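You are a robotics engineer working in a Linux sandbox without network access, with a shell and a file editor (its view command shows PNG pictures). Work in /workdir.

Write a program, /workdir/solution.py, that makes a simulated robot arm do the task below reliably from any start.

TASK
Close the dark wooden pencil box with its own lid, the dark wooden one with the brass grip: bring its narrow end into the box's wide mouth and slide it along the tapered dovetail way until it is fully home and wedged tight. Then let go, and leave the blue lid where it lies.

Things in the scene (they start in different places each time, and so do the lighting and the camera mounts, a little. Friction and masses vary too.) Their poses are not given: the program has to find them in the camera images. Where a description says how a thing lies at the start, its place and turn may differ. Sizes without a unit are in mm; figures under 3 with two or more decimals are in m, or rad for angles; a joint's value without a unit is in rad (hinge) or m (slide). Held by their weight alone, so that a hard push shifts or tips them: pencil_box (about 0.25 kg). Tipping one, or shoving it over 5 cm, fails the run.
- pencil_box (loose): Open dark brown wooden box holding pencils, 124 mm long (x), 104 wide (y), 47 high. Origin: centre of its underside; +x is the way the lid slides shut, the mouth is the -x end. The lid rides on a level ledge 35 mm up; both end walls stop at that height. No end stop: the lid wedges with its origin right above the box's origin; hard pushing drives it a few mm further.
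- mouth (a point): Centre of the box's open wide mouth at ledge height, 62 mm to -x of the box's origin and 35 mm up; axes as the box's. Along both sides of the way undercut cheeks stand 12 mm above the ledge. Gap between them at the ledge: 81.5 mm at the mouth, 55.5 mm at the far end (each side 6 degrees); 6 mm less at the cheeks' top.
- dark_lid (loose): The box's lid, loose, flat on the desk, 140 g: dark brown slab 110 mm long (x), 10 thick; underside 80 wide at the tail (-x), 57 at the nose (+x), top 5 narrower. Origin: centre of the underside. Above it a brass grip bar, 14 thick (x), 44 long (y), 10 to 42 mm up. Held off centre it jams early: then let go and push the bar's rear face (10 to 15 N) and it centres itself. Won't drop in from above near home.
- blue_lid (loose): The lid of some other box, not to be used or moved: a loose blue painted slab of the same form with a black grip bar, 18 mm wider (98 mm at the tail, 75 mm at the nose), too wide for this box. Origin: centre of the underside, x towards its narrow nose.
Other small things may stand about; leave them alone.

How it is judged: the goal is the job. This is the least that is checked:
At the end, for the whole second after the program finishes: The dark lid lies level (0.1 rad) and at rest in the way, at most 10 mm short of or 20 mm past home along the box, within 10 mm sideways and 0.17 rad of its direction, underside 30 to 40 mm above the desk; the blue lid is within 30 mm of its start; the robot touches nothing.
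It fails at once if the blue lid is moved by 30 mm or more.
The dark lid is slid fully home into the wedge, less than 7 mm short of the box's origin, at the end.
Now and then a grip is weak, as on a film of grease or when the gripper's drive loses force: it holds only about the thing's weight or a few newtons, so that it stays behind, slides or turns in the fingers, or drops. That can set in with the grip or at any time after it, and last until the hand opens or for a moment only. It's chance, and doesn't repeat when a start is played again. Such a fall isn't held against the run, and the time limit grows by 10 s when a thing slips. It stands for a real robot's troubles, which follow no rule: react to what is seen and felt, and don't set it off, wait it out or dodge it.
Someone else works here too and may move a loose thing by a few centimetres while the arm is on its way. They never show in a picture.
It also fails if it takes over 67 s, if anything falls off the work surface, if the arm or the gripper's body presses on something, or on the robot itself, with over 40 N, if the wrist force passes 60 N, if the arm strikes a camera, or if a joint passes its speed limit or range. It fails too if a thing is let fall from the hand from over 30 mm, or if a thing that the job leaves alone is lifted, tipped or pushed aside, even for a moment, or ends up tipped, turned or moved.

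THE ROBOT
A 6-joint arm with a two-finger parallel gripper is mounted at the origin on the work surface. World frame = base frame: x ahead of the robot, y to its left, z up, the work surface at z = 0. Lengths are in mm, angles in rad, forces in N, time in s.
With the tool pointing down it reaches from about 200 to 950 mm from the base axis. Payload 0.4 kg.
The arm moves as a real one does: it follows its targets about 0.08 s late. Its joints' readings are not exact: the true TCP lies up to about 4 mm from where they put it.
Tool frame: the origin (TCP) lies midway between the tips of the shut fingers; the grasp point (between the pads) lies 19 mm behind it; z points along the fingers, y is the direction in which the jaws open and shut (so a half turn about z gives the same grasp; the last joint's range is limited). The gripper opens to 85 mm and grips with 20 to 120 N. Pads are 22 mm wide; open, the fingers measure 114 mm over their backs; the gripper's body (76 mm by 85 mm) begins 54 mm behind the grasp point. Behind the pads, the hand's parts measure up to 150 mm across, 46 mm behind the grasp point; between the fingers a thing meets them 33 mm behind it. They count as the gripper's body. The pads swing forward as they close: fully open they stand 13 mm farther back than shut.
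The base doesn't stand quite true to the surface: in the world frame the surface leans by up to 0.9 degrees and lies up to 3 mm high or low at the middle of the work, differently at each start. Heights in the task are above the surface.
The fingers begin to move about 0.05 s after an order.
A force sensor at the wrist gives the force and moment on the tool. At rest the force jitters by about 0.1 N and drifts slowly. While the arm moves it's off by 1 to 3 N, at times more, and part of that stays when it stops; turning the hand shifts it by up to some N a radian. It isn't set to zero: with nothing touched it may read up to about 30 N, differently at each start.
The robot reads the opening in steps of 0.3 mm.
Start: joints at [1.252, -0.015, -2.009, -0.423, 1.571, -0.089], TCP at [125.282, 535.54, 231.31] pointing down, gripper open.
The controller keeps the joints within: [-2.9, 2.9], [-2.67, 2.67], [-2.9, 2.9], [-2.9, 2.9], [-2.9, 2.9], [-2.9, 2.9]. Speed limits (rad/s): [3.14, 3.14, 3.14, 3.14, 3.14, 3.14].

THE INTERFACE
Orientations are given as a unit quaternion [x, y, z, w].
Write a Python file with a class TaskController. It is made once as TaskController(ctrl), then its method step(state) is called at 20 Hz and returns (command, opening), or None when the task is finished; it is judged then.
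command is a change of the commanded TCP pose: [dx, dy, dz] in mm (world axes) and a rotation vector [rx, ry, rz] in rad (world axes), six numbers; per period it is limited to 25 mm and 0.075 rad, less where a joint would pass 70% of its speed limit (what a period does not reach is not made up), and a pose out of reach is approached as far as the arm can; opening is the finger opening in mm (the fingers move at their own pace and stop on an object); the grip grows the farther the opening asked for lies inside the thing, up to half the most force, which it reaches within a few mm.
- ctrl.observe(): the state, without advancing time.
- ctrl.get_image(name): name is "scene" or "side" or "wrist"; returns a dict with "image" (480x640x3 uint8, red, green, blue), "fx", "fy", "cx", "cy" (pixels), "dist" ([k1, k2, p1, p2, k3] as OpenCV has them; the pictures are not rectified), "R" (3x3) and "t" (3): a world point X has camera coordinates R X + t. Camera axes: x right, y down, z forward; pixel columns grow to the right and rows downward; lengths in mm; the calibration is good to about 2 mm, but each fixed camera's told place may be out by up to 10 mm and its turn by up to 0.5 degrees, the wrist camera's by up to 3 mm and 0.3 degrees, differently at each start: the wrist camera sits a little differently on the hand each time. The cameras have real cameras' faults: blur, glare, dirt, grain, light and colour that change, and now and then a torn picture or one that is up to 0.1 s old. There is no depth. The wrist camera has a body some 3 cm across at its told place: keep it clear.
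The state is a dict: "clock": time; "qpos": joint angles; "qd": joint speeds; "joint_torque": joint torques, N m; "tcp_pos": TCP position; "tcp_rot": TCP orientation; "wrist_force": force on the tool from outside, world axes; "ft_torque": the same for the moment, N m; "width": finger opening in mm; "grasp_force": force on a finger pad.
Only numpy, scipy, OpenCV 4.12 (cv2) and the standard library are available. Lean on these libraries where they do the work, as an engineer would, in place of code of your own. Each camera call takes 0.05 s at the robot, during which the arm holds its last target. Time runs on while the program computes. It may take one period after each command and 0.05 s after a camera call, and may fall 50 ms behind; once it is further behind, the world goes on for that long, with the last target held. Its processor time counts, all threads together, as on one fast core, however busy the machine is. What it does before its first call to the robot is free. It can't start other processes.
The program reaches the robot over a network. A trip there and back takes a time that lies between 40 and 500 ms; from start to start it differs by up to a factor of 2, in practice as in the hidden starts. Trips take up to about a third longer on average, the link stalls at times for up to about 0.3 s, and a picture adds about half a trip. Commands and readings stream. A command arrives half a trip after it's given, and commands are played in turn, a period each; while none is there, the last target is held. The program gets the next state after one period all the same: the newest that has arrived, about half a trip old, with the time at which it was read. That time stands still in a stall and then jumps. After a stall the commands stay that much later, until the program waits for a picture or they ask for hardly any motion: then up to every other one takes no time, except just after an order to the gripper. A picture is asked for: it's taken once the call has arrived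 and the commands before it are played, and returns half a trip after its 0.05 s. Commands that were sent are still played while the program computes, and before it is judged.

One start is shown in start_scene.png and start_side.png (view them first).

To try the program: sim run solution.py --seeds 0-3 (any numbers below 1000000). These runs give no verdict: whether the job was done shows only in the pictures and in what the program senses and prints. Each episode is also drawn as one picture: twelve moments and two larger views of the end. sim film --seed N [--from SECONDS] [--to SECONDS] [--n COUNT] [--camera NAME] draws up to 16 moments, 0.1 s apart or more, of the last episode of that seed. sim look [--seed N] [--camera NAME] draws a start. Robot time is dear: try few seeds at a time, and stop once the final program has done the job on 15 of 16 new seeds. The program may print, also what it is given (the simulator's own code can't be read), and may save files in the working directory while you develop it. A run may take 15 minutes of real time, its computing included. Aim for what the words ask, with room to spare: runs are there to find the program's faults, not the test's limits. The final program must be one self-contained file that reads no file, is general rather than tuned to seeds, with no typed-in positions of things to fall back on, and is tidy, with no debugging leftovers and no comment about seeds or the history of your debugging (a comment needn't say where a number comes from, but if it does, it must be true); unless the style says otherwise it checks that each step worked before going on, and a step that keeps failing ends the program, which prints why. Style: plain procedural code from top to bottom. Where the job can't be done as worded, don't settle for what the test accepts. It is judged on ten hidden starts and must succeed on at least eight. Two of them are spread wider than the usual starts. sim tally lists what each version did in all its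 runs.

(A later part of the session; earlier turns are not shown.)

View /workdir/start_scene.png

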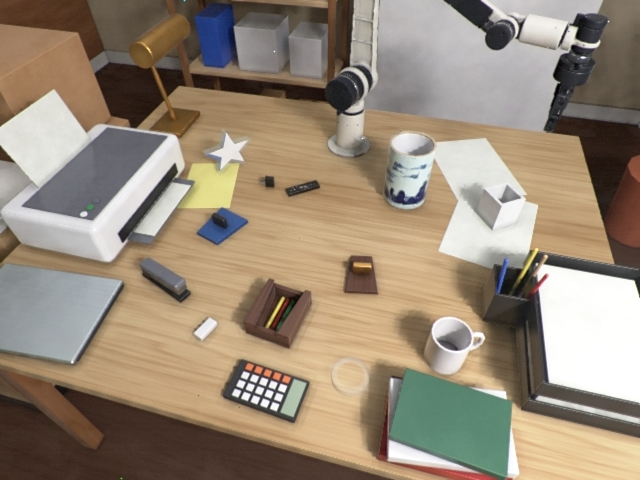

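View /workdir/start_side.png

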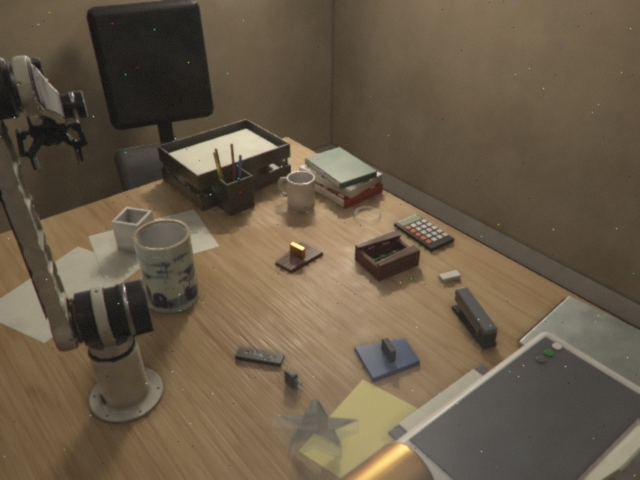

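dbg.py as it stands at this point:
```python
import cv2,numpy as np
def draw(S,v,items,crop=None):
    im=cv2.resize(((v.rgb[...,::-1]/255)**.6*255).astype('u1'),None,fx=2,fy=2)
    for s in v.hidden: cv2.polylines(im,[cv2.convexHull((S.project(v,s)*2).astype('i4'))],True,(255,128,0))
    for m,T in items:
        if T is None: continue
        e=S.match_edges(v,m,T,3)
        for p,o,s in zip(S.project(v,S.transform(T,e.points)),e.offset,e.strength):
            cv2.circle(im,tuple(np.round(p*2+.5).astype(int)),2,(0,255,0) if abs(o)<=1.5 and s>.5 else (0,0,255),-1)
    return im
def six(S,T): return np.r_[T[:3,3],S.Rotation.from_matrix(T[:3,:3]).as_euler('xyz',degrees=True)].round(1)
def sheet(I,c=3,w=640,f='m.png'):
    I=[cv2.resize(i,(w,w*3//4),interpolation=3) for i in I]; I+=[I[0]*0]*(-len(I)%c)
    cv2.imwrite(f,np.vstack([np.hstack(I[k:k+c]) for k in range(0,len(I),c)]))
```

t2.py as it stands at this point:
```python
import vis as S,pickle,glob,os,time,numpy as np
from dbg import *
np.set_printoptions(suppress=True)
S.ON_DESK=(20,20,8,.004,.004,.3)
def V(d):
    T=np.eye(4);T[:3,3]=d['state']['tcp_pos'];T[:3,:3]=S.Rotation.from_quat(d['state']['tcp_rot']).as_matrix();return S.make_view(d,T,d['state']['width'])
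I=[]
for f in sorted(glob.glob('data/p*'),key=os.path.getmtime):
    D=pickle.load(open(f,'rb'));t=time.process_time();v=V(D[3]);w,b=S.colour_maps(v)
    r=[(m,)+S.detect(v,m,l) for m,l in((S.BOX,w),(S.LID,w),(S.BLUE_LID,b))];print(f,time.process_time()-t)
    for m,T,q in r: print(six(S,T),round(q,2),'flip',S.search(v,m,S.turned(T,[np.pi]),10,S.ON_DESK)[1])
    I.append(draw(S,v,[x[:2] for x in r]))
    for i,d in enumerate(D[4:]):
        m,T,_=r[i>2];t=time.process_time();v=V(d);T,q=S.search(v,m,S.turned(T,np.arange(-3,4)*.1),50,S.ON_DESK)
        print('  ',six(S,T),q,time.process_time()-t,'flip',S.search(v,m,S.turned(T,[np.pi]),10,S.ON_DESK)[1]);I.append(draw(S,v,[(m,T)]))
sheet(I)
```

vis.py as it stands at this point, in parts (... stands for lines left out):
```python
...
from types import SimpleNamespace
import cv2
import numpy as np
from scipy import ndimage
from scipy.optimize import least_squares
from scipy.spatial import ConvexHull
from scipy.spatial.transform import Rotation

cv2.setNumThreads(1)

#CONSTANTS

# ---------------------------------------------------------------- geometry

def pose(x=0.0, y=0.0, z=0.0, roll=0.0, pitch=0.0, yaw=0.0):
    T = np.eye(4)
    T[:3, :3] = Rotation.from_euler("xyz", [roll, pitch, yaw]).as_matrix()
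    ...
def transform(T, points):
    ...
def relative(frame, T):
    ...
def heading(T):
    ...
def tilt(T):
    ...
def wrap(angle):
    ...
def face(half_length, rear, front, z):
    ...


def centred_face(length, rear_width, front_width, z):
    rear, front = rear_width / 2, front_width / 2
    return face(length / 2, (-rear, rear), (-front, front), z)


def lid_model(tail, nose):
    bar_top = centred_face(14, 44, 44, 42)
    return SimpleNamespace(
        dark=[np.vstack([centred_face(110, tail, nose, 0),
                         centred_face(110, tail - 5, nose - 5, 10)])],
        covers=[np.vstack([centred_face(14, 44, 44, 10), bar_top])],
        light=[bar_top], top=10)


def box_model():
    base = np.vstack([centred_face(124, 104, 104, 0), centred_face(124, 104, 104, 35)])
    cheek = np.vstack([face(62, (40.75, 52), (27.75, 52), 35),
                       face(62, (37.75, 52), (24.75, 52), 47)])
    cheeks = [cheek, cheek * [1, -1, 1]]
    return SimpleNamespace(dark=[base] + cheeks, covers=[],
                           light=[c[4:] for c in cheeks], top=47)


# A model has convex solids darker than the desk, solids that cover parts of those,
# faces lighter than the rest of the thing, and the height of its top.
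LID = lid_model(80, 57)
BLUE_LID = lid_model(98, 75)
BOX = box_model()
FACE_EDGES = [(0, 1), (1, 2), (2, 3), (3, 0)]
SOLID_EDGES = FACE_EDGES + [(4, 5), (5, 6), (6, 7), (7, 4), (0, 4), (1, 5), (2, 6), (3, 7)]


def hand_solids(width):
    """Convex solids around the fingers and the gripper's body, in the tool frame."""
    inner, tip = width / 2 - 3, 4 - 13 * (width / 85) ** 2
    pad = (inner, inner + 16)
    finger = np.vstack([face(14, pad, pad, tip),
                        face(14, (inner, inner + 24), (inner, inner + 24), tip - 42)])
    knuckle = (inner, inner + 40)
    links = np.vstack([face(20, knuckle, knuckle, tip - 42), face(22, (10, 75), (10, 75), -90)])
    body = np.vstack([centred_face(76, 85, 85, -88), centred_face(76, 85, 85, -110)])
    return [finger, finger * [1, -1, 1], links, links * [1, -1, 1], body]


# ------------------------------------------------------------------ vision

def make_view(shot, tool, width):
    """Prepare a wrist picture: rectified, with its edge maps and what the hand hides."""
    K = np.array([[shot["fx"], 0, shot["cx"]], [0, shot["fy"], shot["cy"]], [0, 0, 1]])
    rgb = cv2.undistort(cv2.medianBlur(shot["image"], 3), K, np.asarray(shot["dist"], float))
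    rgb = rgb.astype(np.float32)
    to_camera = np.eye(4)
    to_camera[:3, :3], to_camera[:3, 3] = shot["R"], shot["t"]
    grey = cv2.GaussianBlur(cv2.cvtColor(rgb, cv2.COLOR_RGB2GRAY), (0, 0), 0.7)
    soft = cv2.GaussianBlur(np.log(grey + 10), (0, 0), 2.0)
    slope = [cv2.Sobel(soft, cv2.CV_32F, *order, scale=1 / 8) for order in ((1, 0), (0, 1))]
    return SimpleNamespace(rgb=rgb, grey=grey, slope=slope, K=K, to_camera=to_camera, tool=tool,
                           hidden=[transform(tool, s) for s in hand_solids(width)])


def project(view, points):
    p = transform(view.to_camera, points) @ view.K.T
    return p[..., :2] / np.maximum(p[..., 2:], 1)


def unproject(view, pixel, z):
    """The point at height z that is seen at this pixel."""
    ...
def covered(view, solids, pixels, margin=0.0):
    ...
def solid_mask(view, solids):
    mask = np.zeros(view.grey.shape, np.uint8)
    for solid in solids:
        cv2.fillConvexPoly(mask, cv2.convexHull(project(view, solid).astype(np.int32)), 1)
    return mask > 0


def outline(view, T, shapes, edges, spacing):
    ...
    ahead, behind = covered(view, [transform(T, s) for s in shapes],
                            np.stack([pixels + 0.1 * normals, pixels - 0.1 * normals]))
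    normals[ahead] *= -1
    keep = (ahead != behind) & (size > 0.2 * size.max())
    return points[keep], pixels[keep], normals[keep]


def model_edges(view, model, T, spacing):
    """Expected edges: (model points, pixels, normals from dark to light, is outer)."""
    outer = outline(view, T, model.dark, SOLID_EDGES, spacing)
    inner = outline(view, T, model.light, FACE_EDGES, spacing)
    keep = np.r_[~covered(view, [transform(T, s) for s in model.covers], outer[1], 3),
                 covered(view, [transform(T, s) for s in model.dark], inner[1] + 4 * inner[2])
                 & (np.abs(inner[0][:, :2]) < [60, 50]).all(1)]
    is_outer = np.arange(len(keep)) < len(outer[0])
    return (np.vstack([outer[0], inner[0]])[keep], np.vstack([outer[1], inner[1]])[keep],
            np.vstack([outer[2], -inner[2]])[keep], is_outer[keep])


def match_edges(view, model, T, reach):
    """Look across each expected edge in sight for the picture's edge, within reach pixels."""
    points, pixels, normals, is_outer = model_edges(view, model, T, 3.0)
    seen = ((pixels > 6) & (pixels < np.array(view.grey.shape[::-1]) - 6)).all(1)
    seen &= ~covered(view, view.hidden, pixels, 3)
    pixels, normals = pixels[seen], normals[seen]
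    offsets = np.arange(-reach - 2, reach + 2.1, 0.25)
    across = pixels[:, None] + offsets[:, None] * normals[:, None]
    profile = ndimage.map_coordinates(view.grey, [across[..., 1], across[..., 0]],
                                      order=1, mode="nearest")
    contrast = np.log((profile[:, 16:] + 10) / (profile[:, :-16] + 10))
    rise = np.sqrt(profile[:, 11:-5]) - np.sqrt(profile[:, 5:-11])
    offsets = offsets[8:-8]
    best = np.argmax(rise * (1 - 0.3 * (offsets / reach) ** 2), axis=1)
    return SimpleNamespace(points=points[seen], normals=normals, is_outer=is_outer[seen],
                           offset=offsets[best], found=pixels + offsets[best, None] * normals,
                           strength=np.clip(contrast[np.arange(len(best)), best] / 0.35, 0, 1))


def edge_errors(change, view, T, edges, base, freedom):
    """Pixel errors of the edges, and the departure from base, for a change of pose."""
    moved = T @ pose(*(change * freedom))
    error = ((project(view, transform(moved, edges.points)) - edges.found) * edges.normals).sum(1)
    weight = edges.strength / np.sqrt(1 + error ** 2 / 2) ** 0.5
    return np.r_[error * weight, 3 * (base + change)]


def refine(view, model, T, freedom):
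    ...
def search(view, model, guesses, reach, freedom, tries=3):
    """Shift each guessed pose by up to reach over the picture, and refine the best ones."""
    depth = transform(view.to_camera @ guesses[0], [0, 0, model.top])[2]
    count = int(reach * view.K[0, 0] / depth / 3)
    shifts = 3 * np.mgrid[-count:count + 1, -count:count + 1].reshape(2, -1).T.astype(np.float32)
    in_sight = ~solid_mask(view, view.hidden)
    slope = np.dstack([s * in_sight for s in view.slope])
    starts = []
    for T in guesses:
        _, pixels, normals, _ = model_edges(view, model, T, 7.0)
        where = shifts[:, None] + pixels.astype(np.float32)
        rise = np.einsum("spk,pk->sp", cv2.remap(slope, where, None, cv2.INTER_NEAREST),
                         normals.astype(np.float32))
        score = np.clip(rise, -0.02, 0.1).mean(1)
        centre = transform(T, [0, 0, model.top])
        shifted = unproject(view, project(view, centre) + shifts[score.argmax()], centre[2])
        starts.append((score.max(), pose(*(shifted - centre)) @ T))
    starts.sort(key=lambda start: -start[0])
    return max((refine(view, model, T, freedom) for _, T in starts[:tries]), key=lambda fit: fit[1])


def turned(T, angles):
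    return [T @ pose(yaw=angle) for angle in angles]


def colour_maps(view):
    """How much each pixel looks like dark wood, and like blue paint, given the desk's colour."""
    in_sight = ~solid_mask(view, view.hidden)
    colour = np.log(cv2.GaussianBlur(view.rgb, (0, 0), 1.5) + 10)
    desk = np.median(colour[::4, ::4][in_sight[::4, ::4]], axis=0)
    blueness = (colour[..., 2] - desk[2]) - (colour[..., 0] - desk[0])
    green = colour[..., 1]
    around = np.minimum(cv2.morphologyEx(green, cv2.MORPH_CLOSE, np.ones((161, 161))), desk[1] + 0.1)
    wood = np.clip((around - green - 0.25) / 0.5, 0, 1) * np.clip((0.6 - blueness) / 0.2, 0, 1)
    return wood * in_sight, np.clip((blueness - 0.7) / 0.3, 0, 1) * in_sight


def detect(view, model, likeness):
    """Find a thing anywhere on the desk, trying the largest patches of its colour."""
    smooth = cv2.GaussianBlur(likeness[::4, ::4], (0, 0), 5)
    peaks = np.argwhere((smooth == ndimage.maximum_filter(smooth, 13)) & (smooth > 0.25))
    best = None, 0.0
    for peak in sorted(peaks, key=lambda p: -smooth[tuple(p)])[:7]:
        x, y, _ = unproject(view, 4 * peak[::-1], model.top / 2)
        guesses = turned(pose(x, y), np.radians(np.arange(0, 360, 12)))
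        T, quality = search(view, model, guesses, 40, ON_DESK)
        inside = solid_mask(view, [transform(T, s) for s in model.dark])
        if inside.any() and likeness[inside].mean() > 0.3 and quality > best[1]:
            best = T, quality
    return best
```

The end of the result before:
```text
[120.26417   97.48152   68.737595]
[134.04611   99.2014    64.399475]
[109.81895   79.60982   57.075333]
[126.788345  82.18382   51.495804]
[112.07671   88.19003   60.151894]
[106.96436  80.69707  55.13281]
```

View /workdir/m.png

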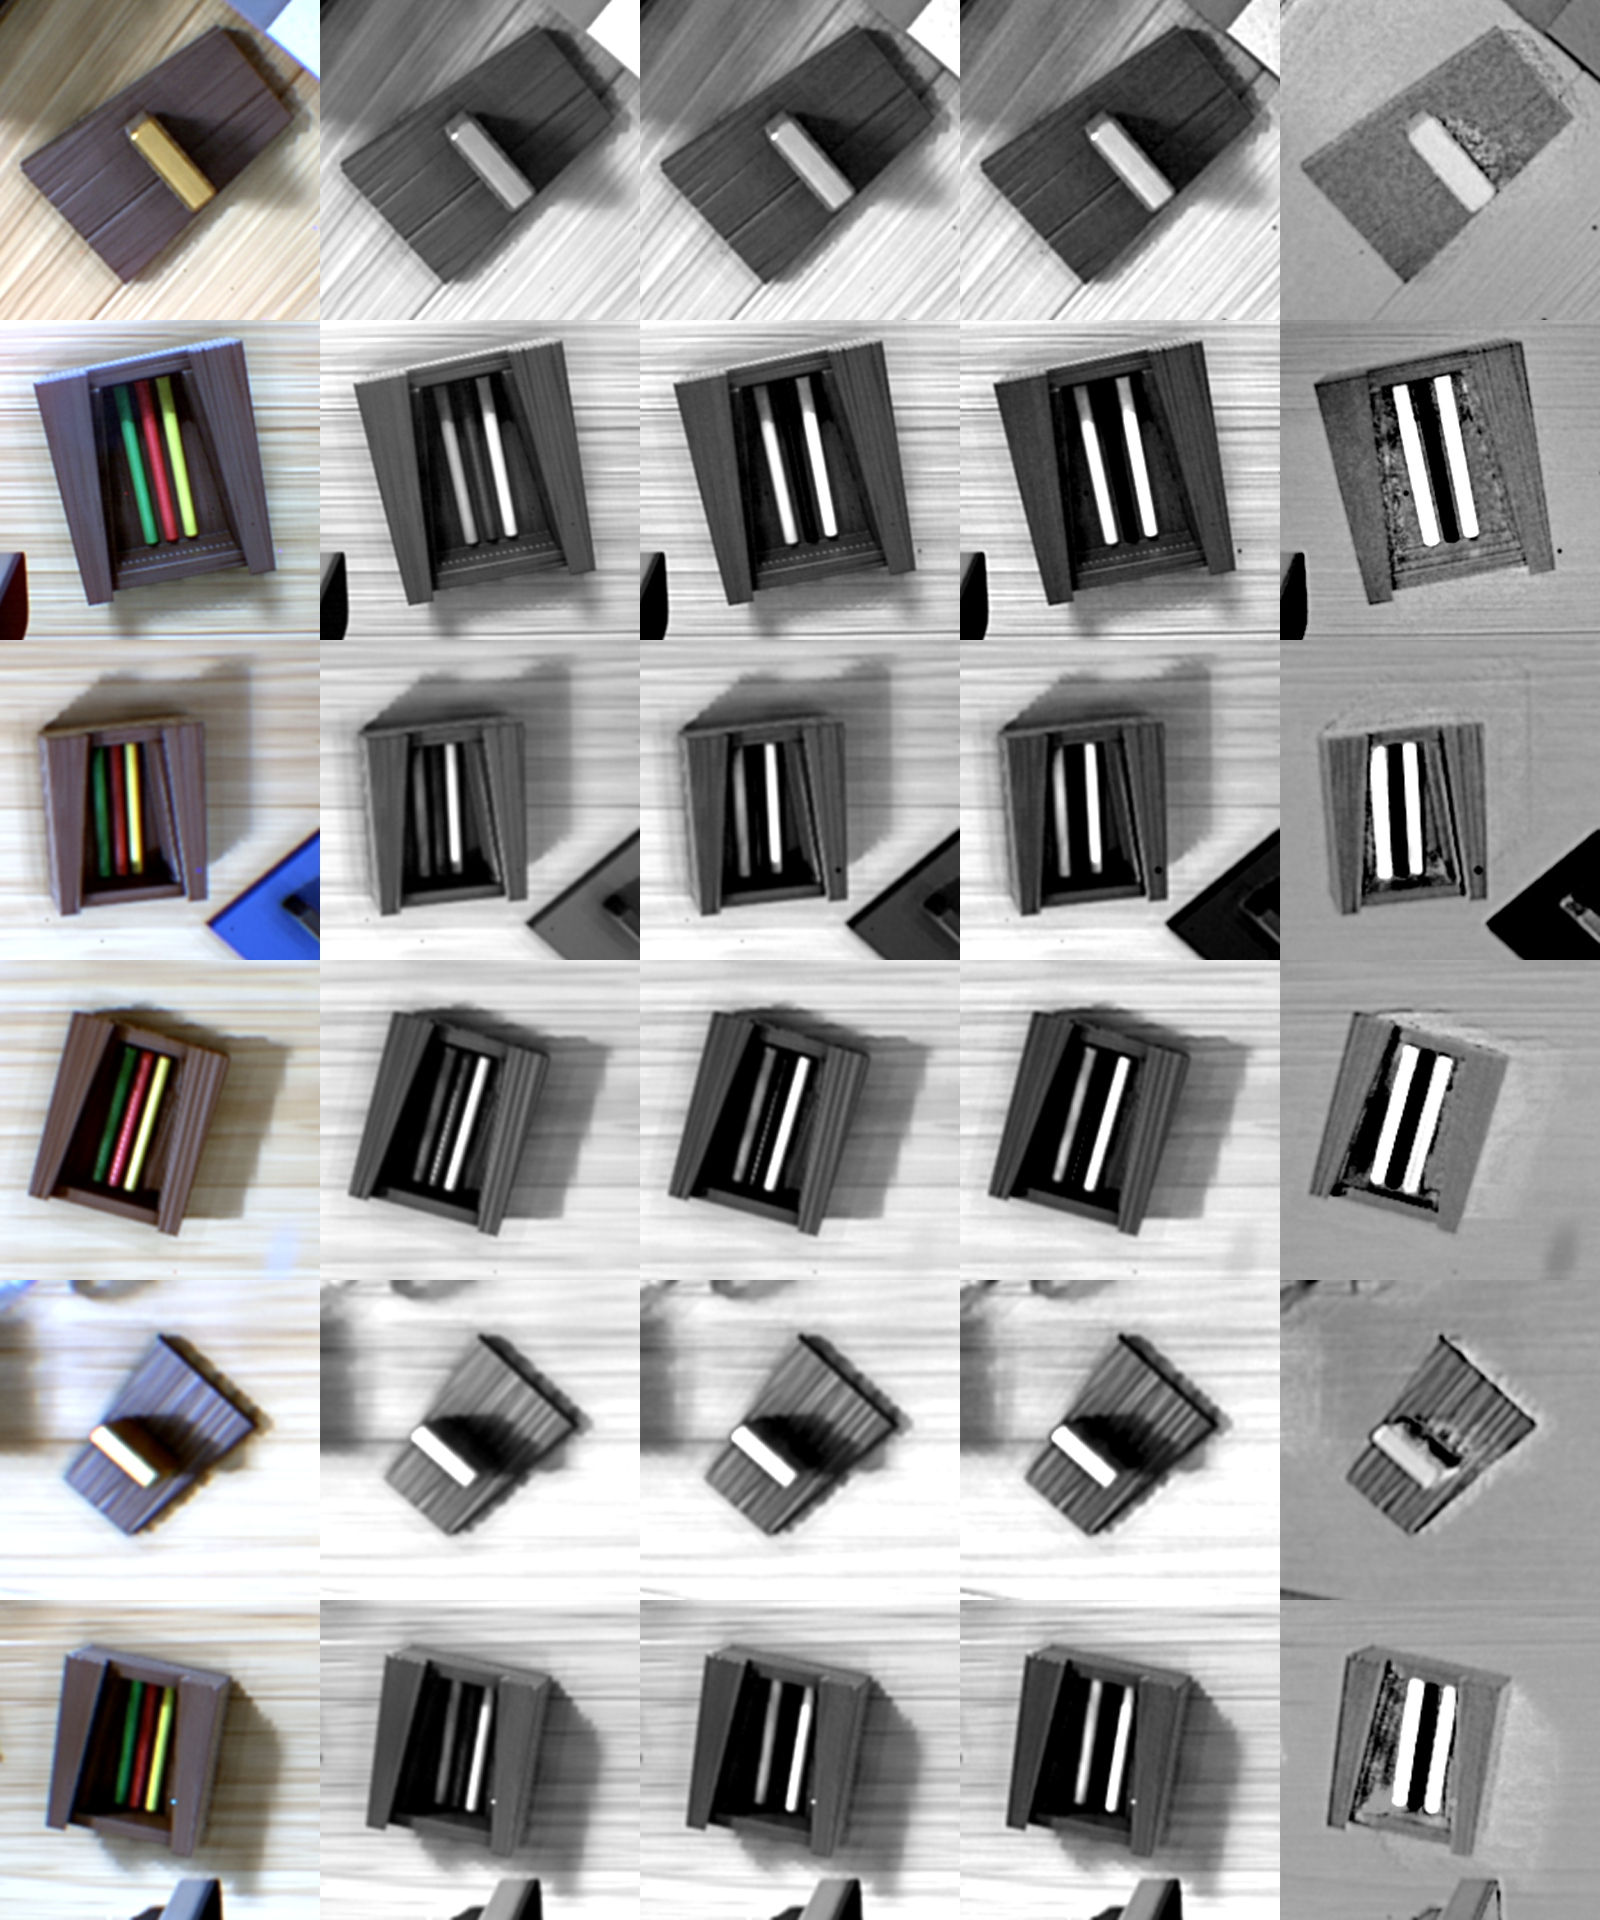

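```bash
cd /workdir; python3 - <<'E'
s=open('vis.py').read()
def rep(a,b):
    global s
    assert a in s,a
    s=s.replace(a,b)
def between(a,b,new):
    global s
    i=s.index(a); j=s.index(b,i) if b else len(s); s=s[:i]+new+s[j:]
rep('#CONSTANTS','''PERIOD = 0.05
SPEED, TURN_SPEED, ACCELERATION = 420.0, 1.35, 1200.0   # peaks of a free move
WRIST_RANGE = 2.75          # usable travel of the last joint, to either side
SHOULDER_OFFSET = 49.0      # of the tool from the plane the arm moves in

# Places of the hand from which the camera overlooks the desk, in the order they are tried.
SURVEY_SPOTS = [(540, 15, 430), (480, -170, 400), (480, 200, 400), (680, 15, 360)]
LOOK_HEIGHT = 125.0         # hand above a thing's top for a close look
HOVER_HEIGHT = 62.0         # fingertips above the lid's underside, clear of the bar
GRIP_HEIGHT = 17.0          # fingertips above the lid's underside when gripping
CARRY_HEIGHT = 60.0         # lid's underside above the desk, clear of the box
LEDGE = 35.0
BAR = 14.0                  # thickness of the grip bar
WIDE, OPEN, LOOSE, SHUT = 85.0, 48.0, 24.0, 4.0         # finger openings

STANDOFF = 128.0            # lid short of home while it waits before the mouth
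SET_DOWN = 36.0             # lid short of home when it is set on the ledge
CLEARANCE = 3.5             # lid above the ledge on the way in
OVERTRAVEL = 7.0            # the push aims this far past home; the loose box gives way
PUSH_FORCE = 12.0
BUMP_FORCE = 9.0
HOME_TOLERANCE = 3.0
ATTEMPTS = 5

# How far off a guessed pose may be: x, y, z, roll, pitch, yaw.
ON_DESK = (20, 20, 8, 0.004, 0.004, 0.3)
SAME_HEIGHT = (20, 20, 0.3, 0.001, 0.001, 0.3)
IN_HAND = (5, 5, 5, 0.02, 0.005, 0.05)
ANYHOW = (20, 20, 20, 0.3, 0.3, 0.3)
GOOD_FIT = 0.55


class Failure(Exception):
    """The job cannot go on."""
''')
between('def hand_solids','def project','''def hand_solids(width):
    """Convex solids around the fingers and the gripper's body, in the hand's frame."""
    inner, tip = width / 2 - 3, 13 * (width / WIDE) ** 2 - 3
    pad, root, knuckle = ((inner, inner + thickness) for thickness in (16, 24, 40))
    finger = np.vstack([face(14, pad, pad, tip), face(14, root, root, tip + 42)])
    links = np.vstack([face(18, knuckle, knuckle, tip + 42), face(21, (10, 75), (10, 75), 90)])
    body = np.vstack([centred_face(44, 85, 85, 88), centred_face(44, 85, 85, 110)])
    return [finger, finger * [1, -1, 1], links, links * [1, -1, 1], body]


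# ------------------------------------------------------------------ vision

def make_view(shot, hand, width):
    """Prepare a wrist picture: rectified, with its edge layers and what the hand hides."""
    K = np.array([[shot["fx"], 0, shot["cx"]], [0, shot["fy"], shot["cy"]], [0, 0, 1]])
    rgb = cv2.undistort(cv2.medianBlur(shot["image"], 3), K, np.asarray(shot["dist"], float))
    rgb = cv2.GaussianBlur(rgb.astype(np.float32), (0, 0), 0.8)
    view = SimpleNamespace(K=K, to_camera=np.eye(4), shape=rgb.shape[:2], hand=hand,
                           hidden=[transform(hand, s) for s in hand_solids(width)])
    view.to_camera[:3, :3], view.to_camera[:3, 3] = shot["R"], shot["t"]
    in_sight = ~solid_mask(view, view.hidden)
    view.colour = rgb / (np.median(rgb[::4, ::4][in_sight[::4, ::4]], axis=0) + 1)
    red, green, blue = cv2.split(view.colour)
    # Dark wood is less green than the desk and the brass, in light and in shadow alike.
    tint = np.clip(3 * (2 * green - red - blue) / (green + 0.2), -0.7, 0.3)
    view.layers = np.stack([tint + 0.5 * np.minimum(green, 1.3), 1.5 * np.sqrt(green + 0.02)])
    return view


''')
rep('np.zeros(view.grey.shape','np.zeros(view.shape')
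rep('light=[bar_top], top=10','light=[bar_top], light_layer=TINT, top=10')
rep('for c in cheeks], top=47','for c in cheeks], light_layer=BRIGHTNESS, top=47')
between('# A model has','FACE_EDGES =','''# A model has convex solids darker than the desk, solids that cover parts of those, faces
# lighter than the rest of it, the picture layer that shows these best, and its top's height.
TINT, BRIGHTNESS = 0, 1
LID = lid_model()
BOX = box_model()
''')
between('def lid_model','        covers=','''def lid_model():
    bar_top = centred_face(BAR, 44, 44, 42)
    return SimpleNamespace(
        dark=[np.vstack([centred_face(110, 80, 57, 0), centred_face(110, 75, 52, 10)])],
''')
rep('centred_face(14, 44, 44, 10)','centred_face(BAR, 44, 44, 10)')
between('def model_edges','def edge_errors','''def model_edges(view, model, T, spacing):
    """Expected edges: (model points, pixels, normals from dark to light, picture layers)."""
    outer = outline(view, T, model.dark, SOLID_EDGES, spacing)
    inner = outline(view, T, model.light, FACE_EDGES, spacing)
    keep = np.r_[~covered(view, [transform(T, s) for s in model.covers], outer[1], 3),
                 covered(view, [transform(T, s) for s in model.dark], inner[1] + 4 * inner[2])
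                 & (np.abs(inner[0][:, :2]) < [60, 50]).all(1)]
    layers = np.repeat([TINT, model.light_layer], [len(outer[0]), len(inner[0])])
    return (np.vstack([outer[0], inner[0]])[keep], np.vstack([outer[1], inner[1]])[keep],
            np.vstack([outer[2], -inner[2]])[keep], layers[keep])


def match_edges(view, model, T, reach):
    """Look across each expected edge in sight for the picture's edge, within reach pixels."""
    points, pixels, normals, layers = model_edges(view, model, T, 2.5)
    seen = ((pixels > 6) & (pixels < np.array(view.shape[::-1]) - 6)).all(1)
    seen &= ~covered(view, view.hidden, pixels, 3)
    pixels, normals = pixels[seen], normals[seen]
    offsets = np.arange(-reach - 2, reach + 2.1, 0.25)
    across = pixels[:, None] + offsets[:, None] * normals[:, None]
    where = np.broadcast_arrays(layers[seen, None], across[..., 1], across[..., 0])
    profile = ndimage.map_coordinates(view.layers, where, order=1, mode="nearest")
    contrast = profile[:, 16:] - profile[:, :-16]
    rise = contrast + profile[:, 12:-4] - profile[:, 4:-12]
    offsets = offsets[8:-8]
    best = np.argmax(rise * (1 - 0.3 * (offsets / reach) ** 2), axis=1)
    return SimpleNamespace(points=points[seen], normals=normals, offset=offsets[best],
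                           found=pixels + offsets[best, None] * normals,
                           strength=np.clip(contrast[np.arange(len(best)), best] / 0.25, 0, 1))


''')
rep('''    slope = np.dstack([s * in_sight for s in view.slope])
''','''    soft = cv2.GaussianBlur(view.layers[TINT], (0, 0), 2.0)
    slope = np.dstack(np.gradient(soft)[::-1]) * in_sight[..., None]
''')
rep('''        _, pixels, normals, _ = model_edges(view, model, T, 7.0)
''','''        _, pixels, normals, layers = model_edges(view, model, T, 7.0)
        pixels, normals = pixels[layers == TINT], normals[layers == TINT]
''')
rep('np.clip(rise, -0.02, 0.1)','np.clip(rise, -0.02, 0.07)')
between('def colour_maps',None,'''def colour_maps(view):
    """How much each pixel looks like dark wood, and like blue paint."""
    in_sight = ~solid_mask(view, view.hidden)
    red, _, blue = cv2.split(cv2.GaussianBlur(view.colour, (0, 0), 1.5))
    blueness = np.log((blue + 0.15) / (red + 0.15))
    tint = cv2.GaussianBlur(view.layers[TINT], (0, 0), 1.5)
    wood = np.clip((0.25 - tint) / 0.3, 0, 1) * np.clip((0.75 - blueness) / 0.2, 0, 1)
    return wood * in_sight, np.clip((blueness - 0.8) / 0.3, 0, 1) * in_sight


def patches(view, likeness, z):
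    """Where the largest patches of a colour lie, if they are at height z; largest first."""
    smooth = cv2.GaussianBlur(likeness[::4, ::4], (0, 0), 5, borderType=cv2.BORDER_CONSTANT)
    peaks = np.argwhere((smooth == ndimage.maximum_filter(smooth, 13)) & (smooth > 0.25))
    peaks = sorted(peaks, key=lambda peak: -smooth[tuple(peak)])[:8]
    return [unproject(view, 4 * peak[::-1], z) for peak in peaks]


def detect(view, model, wood):
    """Find a wooden thing anywhere on the desk. Returns its pose and how well it fits."""
    best = None, 0.0
    for x, y, _ in patches(view, wood, model.top / 2):
        T, quality = search(view, model, turned(pose(x, y), ALL_WAYS), 50, ON_DESK)
        solids = [transform(T, s) for s in model.dark]
        inside = solid_mask(view, solids)
        area = ConvexHull(project(view, np.vstack(solids))).volume
        if wood[inside].sum() > 0.35 * area and quality > best[1]:
            best = T, quality
    return best


# ------------------------------------------------------------------ motion
# The hand's frame is the tool's turned over: origin at the fingertips, z up the fingers,
# x towards the camera. Functions that take robot time are generators of commands.

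def read_hand(state):
    T = pose(*state["tcp_pos"])
    T[:3, :3] = Rotation.from_quat(state["tcp_rot"]).as_matrix()
    return T @ pose(roll=np.pi)


def arm_heading(hand):
    x, y = hand[:2, 3]
    return np.arctan2(y, x) - np.arcsin(SHOULDER_OFFSET / np.hypot(x, y))


def wrist_angle(hand):
    return wrap(arm_heading(hand) - heading(hand))


def coordinates(hand):
    """x, y, z, roll, pitch and yaw, with the yaw that keeps the last joint in its range."""
    roll, pitch, _ = Rotation.from_matrix(hand[:3, :3]).as_euler("xyz")
    return np.r_[hand[:3, 3], roll, pitch, arm_heading(hand) - wrist_angle(hand)]


def wait(robot, seconds):
    for _ in range(round(seconds / PERIOD)):
        yield np.zeros(6)


def settle(robot):
    """Wait until the readings show the arm at rest at its target, and go on from there."""
    calm, clock = 0, robot.state["clock"]
    for _ in range(50):
        yield np.zeros(6)
        state = robot.state
        if state["clock"] > clock:
            there = np.linalg.norm(state["tcp_pos"] - robot.hand[:3, 3]) < 4
            calm = calm + 1 if there and np.abs(state["qd"]).max() < 0.02 else 0
        clock = state["clock"]
        if calm == 2:
            break
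    robot.hand = read_hand(robot.state)


def move(robot, goal, speed=SPEED, acceleration=ACCELERATION, via=None, stop=None):
    """Move smoothly to goal, bending towards the point via. False if stop() cut it short."""
    start, end = coordinates(robot.hand), coordinates(goal)
    middle = (start + end) / 2
    if via is not None:
        middle[:3] = via
    length = np.linalg.norm(middle[:3] - start[:3]) + np.linalg.norm(end[:3] - middle[:3])
    angle = np.linalg.norm(end[3:] - start[3:])
    duration = max(1.5 * length / speed, np.sqrt(6 * length / acceleration),
                   1.5 * angle / TURN_SPEED, np.sqrt(angle), 0.2)
    for t in np.linspace(0, 1, int(duration / PERIOD) + 2)[1:]:
        if stop and stop():
            return False
        s = t * t * (3 - 2 * t)
        target = pose(*((1 - s) ** 2 * start + 2 * s * (1 - s) * middle + s ** 2 * end))
        turn = Rotation.from_matrix(target[:3, :3] @ robot.hand[:3, :3].T).as_rotvec()
        command = np.r_[target[:3, 3] - robot.hand[:3, 3], turn]
        robot.hand = target
        yield command
    return True


def force_guard(robot, limit):
    """A stop condition: the wrist force has changed by more than limit."""
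    rest = np.array(robot.state["wrist_force"])
    return lambda: np.linalg.norm(robot.state["wrist_force"] - rest) > limit


def set_fingers(robot, opening):
    """Order an opening and wait until the fingers reach it or grip something."""
    robot.opening = opening
    for _ in range(30):
        yield np.zeros(6)
        width = robot.state["width"]
        if abs(width - opening) < 2 or (width > opening and robot.state["grasp_force"] > 15):
            break
    yield from wait(robot, 0.15)


def bar_in_fingers(robot):
    return abs(robot.state["width"] - BAR) < 3.5


def look(robot):
    yield from settle(robot)
    shot = robot.ctrl.get_image("wrist")
    robot.state = robot.ctrl.observe()
    robot.hand = read_hand(robot.state)
    return make_view(shot, robot.hand, robot.state["width"])


def raised(T, height):
    return pose(z=height) @ T


def hand_on(lid, side, height):
    """The hand over the lid's bar, jaws along the lid, camera to its left (1) or right (-1)."""
    return lid @ pose(z=height, yaw=side * np.pi / 2)


def viewpoint(model, T, side):
    """The hand's pose for a close look straight down at a thing."""
    level = pose(*T[:3, 3], yaw=heading(T))
    return hand_on(level, side, model.top + LOOK_HEIGHT) @ pose(-40, -10)


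# --------------------------------------------------------------- the steps

def survey(robot, models):
    """Find the things from high up. Returns their poses and the blue lid's place, if seen."""
    found, blue_spots = [(None, 0.0)] * len(models), []
    robot.opening = WIDE
    for spot in SURVEY_SPOTS:
        climb = np.r_[0.7 * robot.hand[:2, 3] + 0.3 * np.array(spot[:2]), spot[2]]
        yield from move(robot, pose(*spot), via=climb)
        view = yield from look(robot)
        wood, blue = colour_maps(view)
        found = [max(best, detect(view, model, wood), key=lambda fit: fit[1])
                 for model, best in zip(models, found)]
        blue_spots = blue_spots or patches(view, blue, LID.top)[:1]
        if min(quality for _, quality in found) > SURE_FIT:
            break
    if min(quality for _, quality in found) < GOOD_FIT:
        raise Failure("the box or its lid is nowhere to be seen")
    return [T for T, _ in found], blue_spots


def choose_side(lid, box):
    """The camera's side of the lid: within the wrist's range, and towards the box if it can."""
    entry = box @ pose(-STANDOFF)
    sides = [side for side in (1, -1) if all(
        abs(wrist_angle(hand_on(T, side, 0))) < WRIST_RANGE for T in (lid, entry, box))]
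    if not sides:
        raise Failure("the wrist cannot turn the lid into line with the box")
    return max(sides, key=lambda side: side * relative(lid, box)[1, 3])


def nearest_side(robot, T):
    """The camera's side of a thing that takes the least turning from where the hand is."""
    now = wrist_angle(robot.hand)
    angles = {side: wrist_angle(hand_on(T, side, 0)) for side in (1, -1)}
    return min((side for side in angles if abs(angles[side]) < WRIST_RANGE),
               key=lambda side: abs(angles[side] - now))


def inspect_box(robot, box, side):
    """Measure the box from close above. Returns its pose and the picture."""
    for _ in range(3):
        yield from move(robot, viewpoint(BOX, box, side))
        view = yield from look(robot)
        seen, quality = max((search(view, BOX, turned(T, NEAR_WAYS), 60, ON_DESK, tries=2)
                             for T in turned(box, (0, np.pi))), key=lambda fit: fit[1])
        if quality < GOOD_FIT:
            (seen,), _ = yield from survey(robot, [BOX])
        elif np.linalg.norm(seen[:2, 3] - box[:2, 3]) < 30:
            return seen, view
        box, side = seen, nearest_side(robot, seen)
    raise Failure("the box cannot be made out from close by")


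def inspect_lid(robot, lid, side):
    """Measure the lid from close above. After a fall it may lie on or against something."""
    for _ in range(3):
        robot.opening = WIDE
        yield from move(robot, viewpoint(LID, lid, side))
        view = yield from look(robot)
        x, y = lid[:2, 3]
        seen, quality = search(view, LID, turned(pose(x, y), ALL_WAYS), 70, ON_DESK)
        if quality < SURE_FIT:
            for z in (10, 25, 40):
                fit = search(view, LID, turned(pose(x, y, z), ALL_WAYS), 70, ANYHOW)
                if fit[1] > quality + 0.05:
                    seen, quality = fit
        if quality > GOOD_FIT and tilt(seen) < 0.6:
            return seen
        (lid,), _ = yield from survey(robot, [LID])
        side = nearest_side(robot, lid)
    raise Failure("the lid cannot be made out from close by")


def grip_lid(robot, lid, side):
    """Check the lid's place once more and grip its bar. Returns its pose, or None."""
    robot.opening = OPEN
    for _ in range(3):
        yield from move(robot, hand_on(lid, side, HOVER_HEIGHT))
        view = yield from look(robot)
        seen, quality = search(view, LID, turned(lid, NEAR_WAYS), 50, ON_DESK)
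        if quality < GOOD_FIT:
            return None
        shift, lid = np.linalg.norm(seen[:2, 3] - lid[:2, 3]), seen
        if shift < 6:
            break
    else:
        return None
    if (yield from move(robot, hand_on(lid, side, GRIP_HEIGHT), 70,
                        stop=force_guard(robot, BUMP_FORCE))):
        yield from set_fingers(robot, SHUT)
    return lid if bar_in_fingers(robot) else None


def let_go(robot):
    """Open the fingers and rise clear of the bar."""
    yield from set_fingers(robot, max(OPEN, min(robot.state["width"] + 15, WIDE)))
    yield from move(robot, robot.hand @ pose(z=HOVER_HEIGHT - GRIP_HEIGHT))


def measure_hold(robot, expected):
    """See how the lid sits in the hand. Returns that pose (None if unseen) and the picture."""
    for _ in range(2):
        view = yield from look(robot)
        if not bar_in_fingers(robot):
            break
        guesses = [view.hand @ expected @ pose(z=-sag) for sag in (0, 8, 16)]
        lid, quality = search(view, LID, guesses, 10, IN_HAND, tries=2)
        if quality > GOOD_FIT:
            return relative(view.hand, lid), view
    return None, view


def has_slipped(hold, expected, limit):
    if hold is None:
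        return True
    change = relative(expected, hold)
    return np.linalg.norm(change[:3, 3]) > limit or tilt(change) > 0.06


def put_down(robot, lid, hold):
    """Lower the lid to the given pose, if it is still in the fingers, and let go."""
    goal = lid @ np.linalg.inv(hold)
    if bar_in_fingers(robot):
        touched = force_guard(robot, 4)
        for height, speed in ((20, 100), (0, 25)):
            yield from move(robot, raised(goal, height), speed,
                            stop=lambda: touched() or not bar_in_fingers(robot))
    yield from let_go(robot)


def entry_distance(box, blue_spots):
    """How far short of home the lid comes down to the ledge's level, clear of the blue lid."""
    distance = STANDOFF - 8
    for spot in blue_spots:
        x, y, _ = transform(np.linalg.inv(box), spot)
        if x < 0 and abs(y) < 80:
            distance = np.clip(-x - 95, SET_DOWN + 10, distance)
    return distance


def bring_lid(robot, lid, box, side, blue_spots):
    """Carry the gripped lid into the way and set it on the ledge.

    Returns where the lid and the box are thought to be, and the lid's pose in the
    hand, which is None if the lid had to be given up on the way.
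    """
    def dropped():
        return not bar_in_fingers(robot)

    gripped = np.linalg.inv(hand_on(pose(), side, GRIP_HEIGHT))
    lifted = pose(*lid[:2, 3], max(lid[2, 3], box[2, 3]) + CARRY_HEIGHT, yaw=heading(lid))
    yield from move(robot, hand_on(lifted, side, GRIP_HEIGHT), acceleration=500,
                    stop=force_guard(robot, 2 * BUMP_FORCE))
    hold, _ = yield from measure_hold(robot, gripped)
    if has_slipped(hold, gripped, 7):
        print("the lid slipped as it was lifted")
        yield from put_down(robot, lid, gripped if hold is None else hold)
        return lid, box, None

    # Swing round the box's corner, so that a lid that drops lands on the desk.
    x, y, _ = relative(box, lid)[:3, 3]
    via = transform(box, [min(-STANDOFF, (x - STANDOFF) / 2), y / 2, CARRY_HEIGHT])
    for _ in range(4):
        waiting = box @ pose(-STANDOFF, 0, CARRY_HEIGHT)
        yield from move(robot, waiting @ np.linalg.inv(hold), 300, 600, via, dropped)
        seen, view = yield from measure_hold(robot, hold)
        if has_slipped(seen, hold, 3):
            print("the lid slipped as it was carried")
            lid = robot.hand @ hold
            lid = pose(*lid[:2, 3], box[2, 3], yaw=heading(lid))
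            yield from put_down(robot, lid, hold if seen is None else seen)
            return lid, box, None
        hold, via = seen, None
        view.hidden += [transform(view.hand @ hold, s) for s in LID.dark]
        seen, quality = search(view, BOX, turned(box, NEAR_WAYS), 55, SAME_HEIGHT)
        if quality > GOOD_FIT:
            shift, box = np.linalg.norm(seen[:2, 3] - box[:2, 3]), seen
            if shift < 8:
                break
    else:
        print("the box is not where it was")
        lid = box @ pose(-STANDOFF - 50)
        yield from move(robot, raised(lid, CARRY_HEIGHT) @ np.linalg.inv(hold), 300, 600)
        yield from put_down(robot, lid, hold)
        box, _ = yield from inspect_box(robot, box, side)
        return lid, box, None

    bumped = force_guard(robot, BUMP_FORCE)
    for short, height, speed in ((entry_distance(box, blue_spots), CLEARANCE, 80),
                                 (SET_DOWN, CLEARANCE, 80), (SET_DOWN, 0.5, 10)):
        lid = box @ pose(-short, 0, LEDGE + height)
        goal = lid @ np.linalg.inv(hold)
        level_first = np.r_[goal[:2, 3], robot.hand[2, 3]] if short > SET_DOWN else None
        if not (yield from move(robot, goal, speed, 600, level_first,
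                                lambda: bumped() or dropped())):
            break
    lid = robot.hand @ hold
    if in_way(lid, box) and not dropped():
        return lid, box, hold
    print("the lid did not get into the way")
    if not dropped():
        lid = box @ pose(-STANDOFF)
        yield from move(robot, waiting @ np.linalg.inv(hold), 80)
    yield from put_down(robot, lid, hold)
    return lid, box, None


def in_way(lid, box):
    """Whether the lid lies on the ledge, far enough in to be pushed."""
    T = relative(box, lid)
    return (-56 < T[0, 3] < 20 and abs(T[1, 3]) < 9 and abs(T[2, 3] - LEDGE) < 6
            and abs(heading(T)) < 0.17 and tilt(T) < 0.1)


def push_home(robot, box, hold):
    """With the fingers loose around the bar, push it until the lid wedges, and withdraw."""
    yield from set_fingers(robot, LOOSE)
    slack = (LOOSE - BAR) / 2
    goal = box @ pose(slack + OVERTRAVEL, 0, LEDGE) @ np.linalg.inv(hold)
    yield from move(robot, goal, 30, stop=force_guard(robot, PUSH_FORCE))
    yield from wait(robot, 0.2)
    yield from move(robot, pose(*(-slack * box[:3, 0])) @ robot.hand, 40)
    yield from let_go(robot)


def lid_in_box(view, box):
    """The lid's pose if the picture shows it in the way, else None."""
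    guesses = [box @ pose(-short, 0, LEDGE) for short in (0, 20, 40)]
    lid, quality = search(view, GRIP, guesses, 15, SAME_HEIGHT)
    return lid if quality > GOOD_FIT and in_way(lid, box) else None


def close_box(robot):
    robot.hand = read_hand(robot.state)
    (box, lid), blue_spots = yield from survey(robot, [BOX, LID])
    box, _ = yield from inspect_box(robot, box, choose_side(lid, box))
    inside = None
    for _ in range(ATTEMPTS):
        if inside is None:
            lid = yield from inspect_lid(robot, lid, choose_side(lid, box))
            side = choose_side(lid, box)
            gripped = yield from grip_lid(robot, lid, side)
            if gripped is None:
                print("the grip missed the bar")
                yield from let_go(robot)
                continue
            lid, box, hold = yield from bring_lid(robot, gripped, box, side, blue_spots)
        else:
            side = nearest_side(robot, box)
            hold = np.linalg.inv(hand_on(pose(), side, GRIP_HEIGHT))
            robot.opening = OPEN
            yield from move(robot, hand_on(inside, side, HOVER_HEIGHT))
            yield from settle(robot)
            yield from move(robot, hand_on(inside, side, GRIP_HEIGHT), 70,
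                            stop=force_guard(robot, BUMP_FORCE))
        if hold is not None:
            yield from push_home(robot, box, hold)
        elif np.linalg.norm(lid[:2, 3] - box[:2, 3]) > 100:
            continue
        robot.opening = WIDE
        box, view = yield from inspect_box(robot, box, side)
        inside = lid_in_box(view, box)
        if inside is not None:
            short = -relative(box, inside)[0, 3]
            if short < HOME_TOLERANCE:
                print(f"the lid is home ({-short:+.1f} mm along the box)")
                return
            print(f"the lid is {short:.1f} mm short of home")
    raise Failure(f"the lid is not home after {ATTEMPTS} attempts")


class TaskController:
    def __init__(self, ctrl):
        self.robot = SimpleNamespace(ctrl=ctrl, state=None, hand=None, opening=WIDE)
        self.commands = close_box(self.robot)

    def step(self, state):
        self.robot.state = state
        try:
            command = next(self.commands, None)
        except Failure as reason:
            print(f"giving up: {reason}")
            return None
        return None if command is None else (command, self.robot.opening)
''')
rep('GOOD_FIT = 0.55','''ALL_WAYS = np.radians(np.arange(0, 360, 12))
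NEAR_WAYS = np.radians(np.arange(-24, 25, 6))
GOOD_FIT, SURE_FIT = 0.55, 0.72     # share of a model's edges found in the picture''')
rep('BOX = box_model()','BOX = box_model()\nGRIP = LID')
open('solution.py','w').write(s)
E
cat > hook.py <<'E'

import pickle as _p, sys as _s
np.set_printoptions(suppress=True,linewidth=200)
_L=dict(views=[],trace=[]); _G={}
def _six(T): return np.r_[T[:3,3],Rotation.from_matrix(T[:3,:3]).as_euler('xyz',degrees=True)].round(1)
_mv=make_view
def make_view(shot,hand,width):
    _L['views'].append(dict(shot=shot,hand=hand,width=width,fits=[],t=_G['r'].state['clock'])); return _mv(shot,hand,width)
def _wrap(f):
    def g(view,model,*a,**k):
        T,q=f(view,model,*a,**k); who=_s._getframe(1).f_code.co_name
        if who!='detect' and T is not None:
            n=[k for k in('BOX','LID','GRIP') if globals()[k] is model][0]
            _L['views'][-1]['fits'].append((n,T,q,who,list(view.hidden)))
        return T,q
    return g
search=_wrap(search); detect=_wrap(detect)
_TC=TaskController
class TaskController(_TC):
    def step(s,st):
        _G['r']=s.robot
        r=super().step(st)
        g=s.commands; names=[]
        while g is not None and hasattr(g,'gi_code'): names.append(g.gi_code.co_name); g=g.gi_yieldfrom
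        if r is not None and '_fault' in globals(): r=_fault(s.robot,st,names,r)
        _L['trace'].append((st,s.robot.hand,names))
        if r is None:
            k=abs(int(_L['trace'][0][0]['wrist_force'][0]*1000)); print('log',k); _p.dump(_L,open(f'data/r{k}.pk','wb'))
        return r
E
cat > show.py <<'E'
import solution as S,pickle,sys,numpy as np,cv2
from dbg import *
np.set_printoptions(suppress=True,linewidth=200)
I=[]
for k in sys.argv[1:]:
  L=pickle.load(open(f'data/r{k}.pk','rb'));print(k)
  for d in L['views']:
    v=S.make_view(d['shot'],d['hand'],d['width']);v.rgb=np.clip(v.colour*[130,100,70],0,255)
    for n,T,q,who,h in d['fits']: print(f"{d['t']:.1f} {who} {n} q={q:.2f}",six(S,T),six(S,S.relative(v.hand,T)) if who=='measure_hold' else '')
    im=draw(S,v,[(getattr(S,f[0]),f[1]) for f in d['fits']]);cv2.putText(im,f"{k} {d['t']:.1f}",(10,50),0,1.5,(0,0,0),3);I.append(im)
sheet(I,4 if len(I)>9 else 3,480 if len(I)>9 else 640)
E
cat > t2.py <<'E'
import solution as S,pickle,glob,os,time,numpy as np
from dbg import *
np.set_printoptions(suppress=True)
def V(d):
    v=S.make_view(d,S.read_hand(d['state']),d['state']['width']);v.rgb=np.clip(v.colour*[130,100,70],0,255);return v
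I=[]
for f in sorted(glob.glob('data/p*'),key=os.path.getmtime):
    D=pickle.load(open(f,'rb'));t=time.process_time();v=V(D[3]);w,b=S.colour_maps(v)
    r=[(m,)+S.detect(v,m,l) for m,l in((S.BOX,w),(S.LID,w))];print(f,time.process_time()-t,S.patches(v,b,10),len(S.patches(v,w,10)))
    for m,T,q in r: print(six(S,T),round(q,2),'flip',S.search(v,m,S.turned(T,[np.pi]),10,S.ON_DESK)[1])
    I.append(draw(S,v,[x[:2] for x in r]));I.append((np.dstack([b,w,w])*255).astype('u1'))
    for i,d in enumerate(D[4:]):
        m,T,_=r[i>2];t=time.process_time();v=V(d);T,q=S.search(v,m,S.turned(T,np.arange(-3,4)*.1),50,S.ON_DESK)
        print('  ',six(S,T),q,time.process_time()-t,'flip',S.search(v,m,S.turned(T,[np.pi]),10,S.ON_DESK)[1]);I.append(draw(S,v,[(m,T)]))
sheet(I,4,480)
E
python3 t2.py
```

View /workdir/m.png

```text
data/p2282.pk 1.43363107 [array([479.27565183, 267.72602156,  10.        ])] 6
[645.3  23.3   0.9   0.   -0.   11.4] 0.98 flip 0.6959257125854492
[ 554.5 -329.8   -7.9   -0.    -0.  -100.2] 1.0 flip 0.6091811656951904
   [645.   22.8  -1.3   0.    0.   11.5] 0.9317423105239868 0.12103478999999995 flip 0.654194176197052
   [645.1  22.2  -1.2  -0.1   0.   11.7] 0.8144720196723938 0.13341139999999996 flip 0.5673516392707825
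   [645.3  23.1  -0.5   0.    0.1  11.6] 0.9601914286613464 0.15100771999999996 flip 0.668972909450531
   [ 554.5 -325.4   -2.1   -0.    -0.1 -100.6] 0.9856459498405457 0.0849146300000001 flip 0.6066915392875671
   [ 555.5 -325.6   -1.3   -0.    -0.  -100.6] 0.925703763961792 0.08451776000000022 flip 0.5320385098457336
data/p6524.pk 1.4390496190000004 [array([ 435.44003759, -257.37276931,   10.        ])] 6
[ 502.7 -119.8   -7.     0.     0.     6.9] 0.88 flip 0.6731963157653809
[557.8 336.   -7.   -0.    0.   -5.2] 0.97 flip 0.5962647199630737
data/p9593.pk 1.2809954499999998 [array([ 544.74032714, -260.63290659,   10.        ])] 5
[551.2  49.2  -1.1  -0.    0.  -16.1] 0.96 flip 0.6927394270896912
[ 499.1  249.7    2.8    0.     0.  -136.6] 0.93 flip 0.5861833095550537
data/p16759.pk 1.5173368389999995 [array([ 493.22346899, -258.34490961,   10.        ])] 6
[517.9  56.1  -4.2  -0.    0.    1.2] 0.95 flip 0.7067444920539856
[513.2 270.   -8.    0.    0.  134.9] 0.99 flip 0.6596846580505371
data/p6042.pk 1.22194774 [array([547.25424722, 342.9250101 ,  10.        ])] 5
[480.1 175.8  -7.3   0.1  -0.  -12.7] 0.79 flip 0.6406792998313904
[ 431.6 -313.7   -7.    -0.     0.    57. ] 0.98 flip 0.597268283367157
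```

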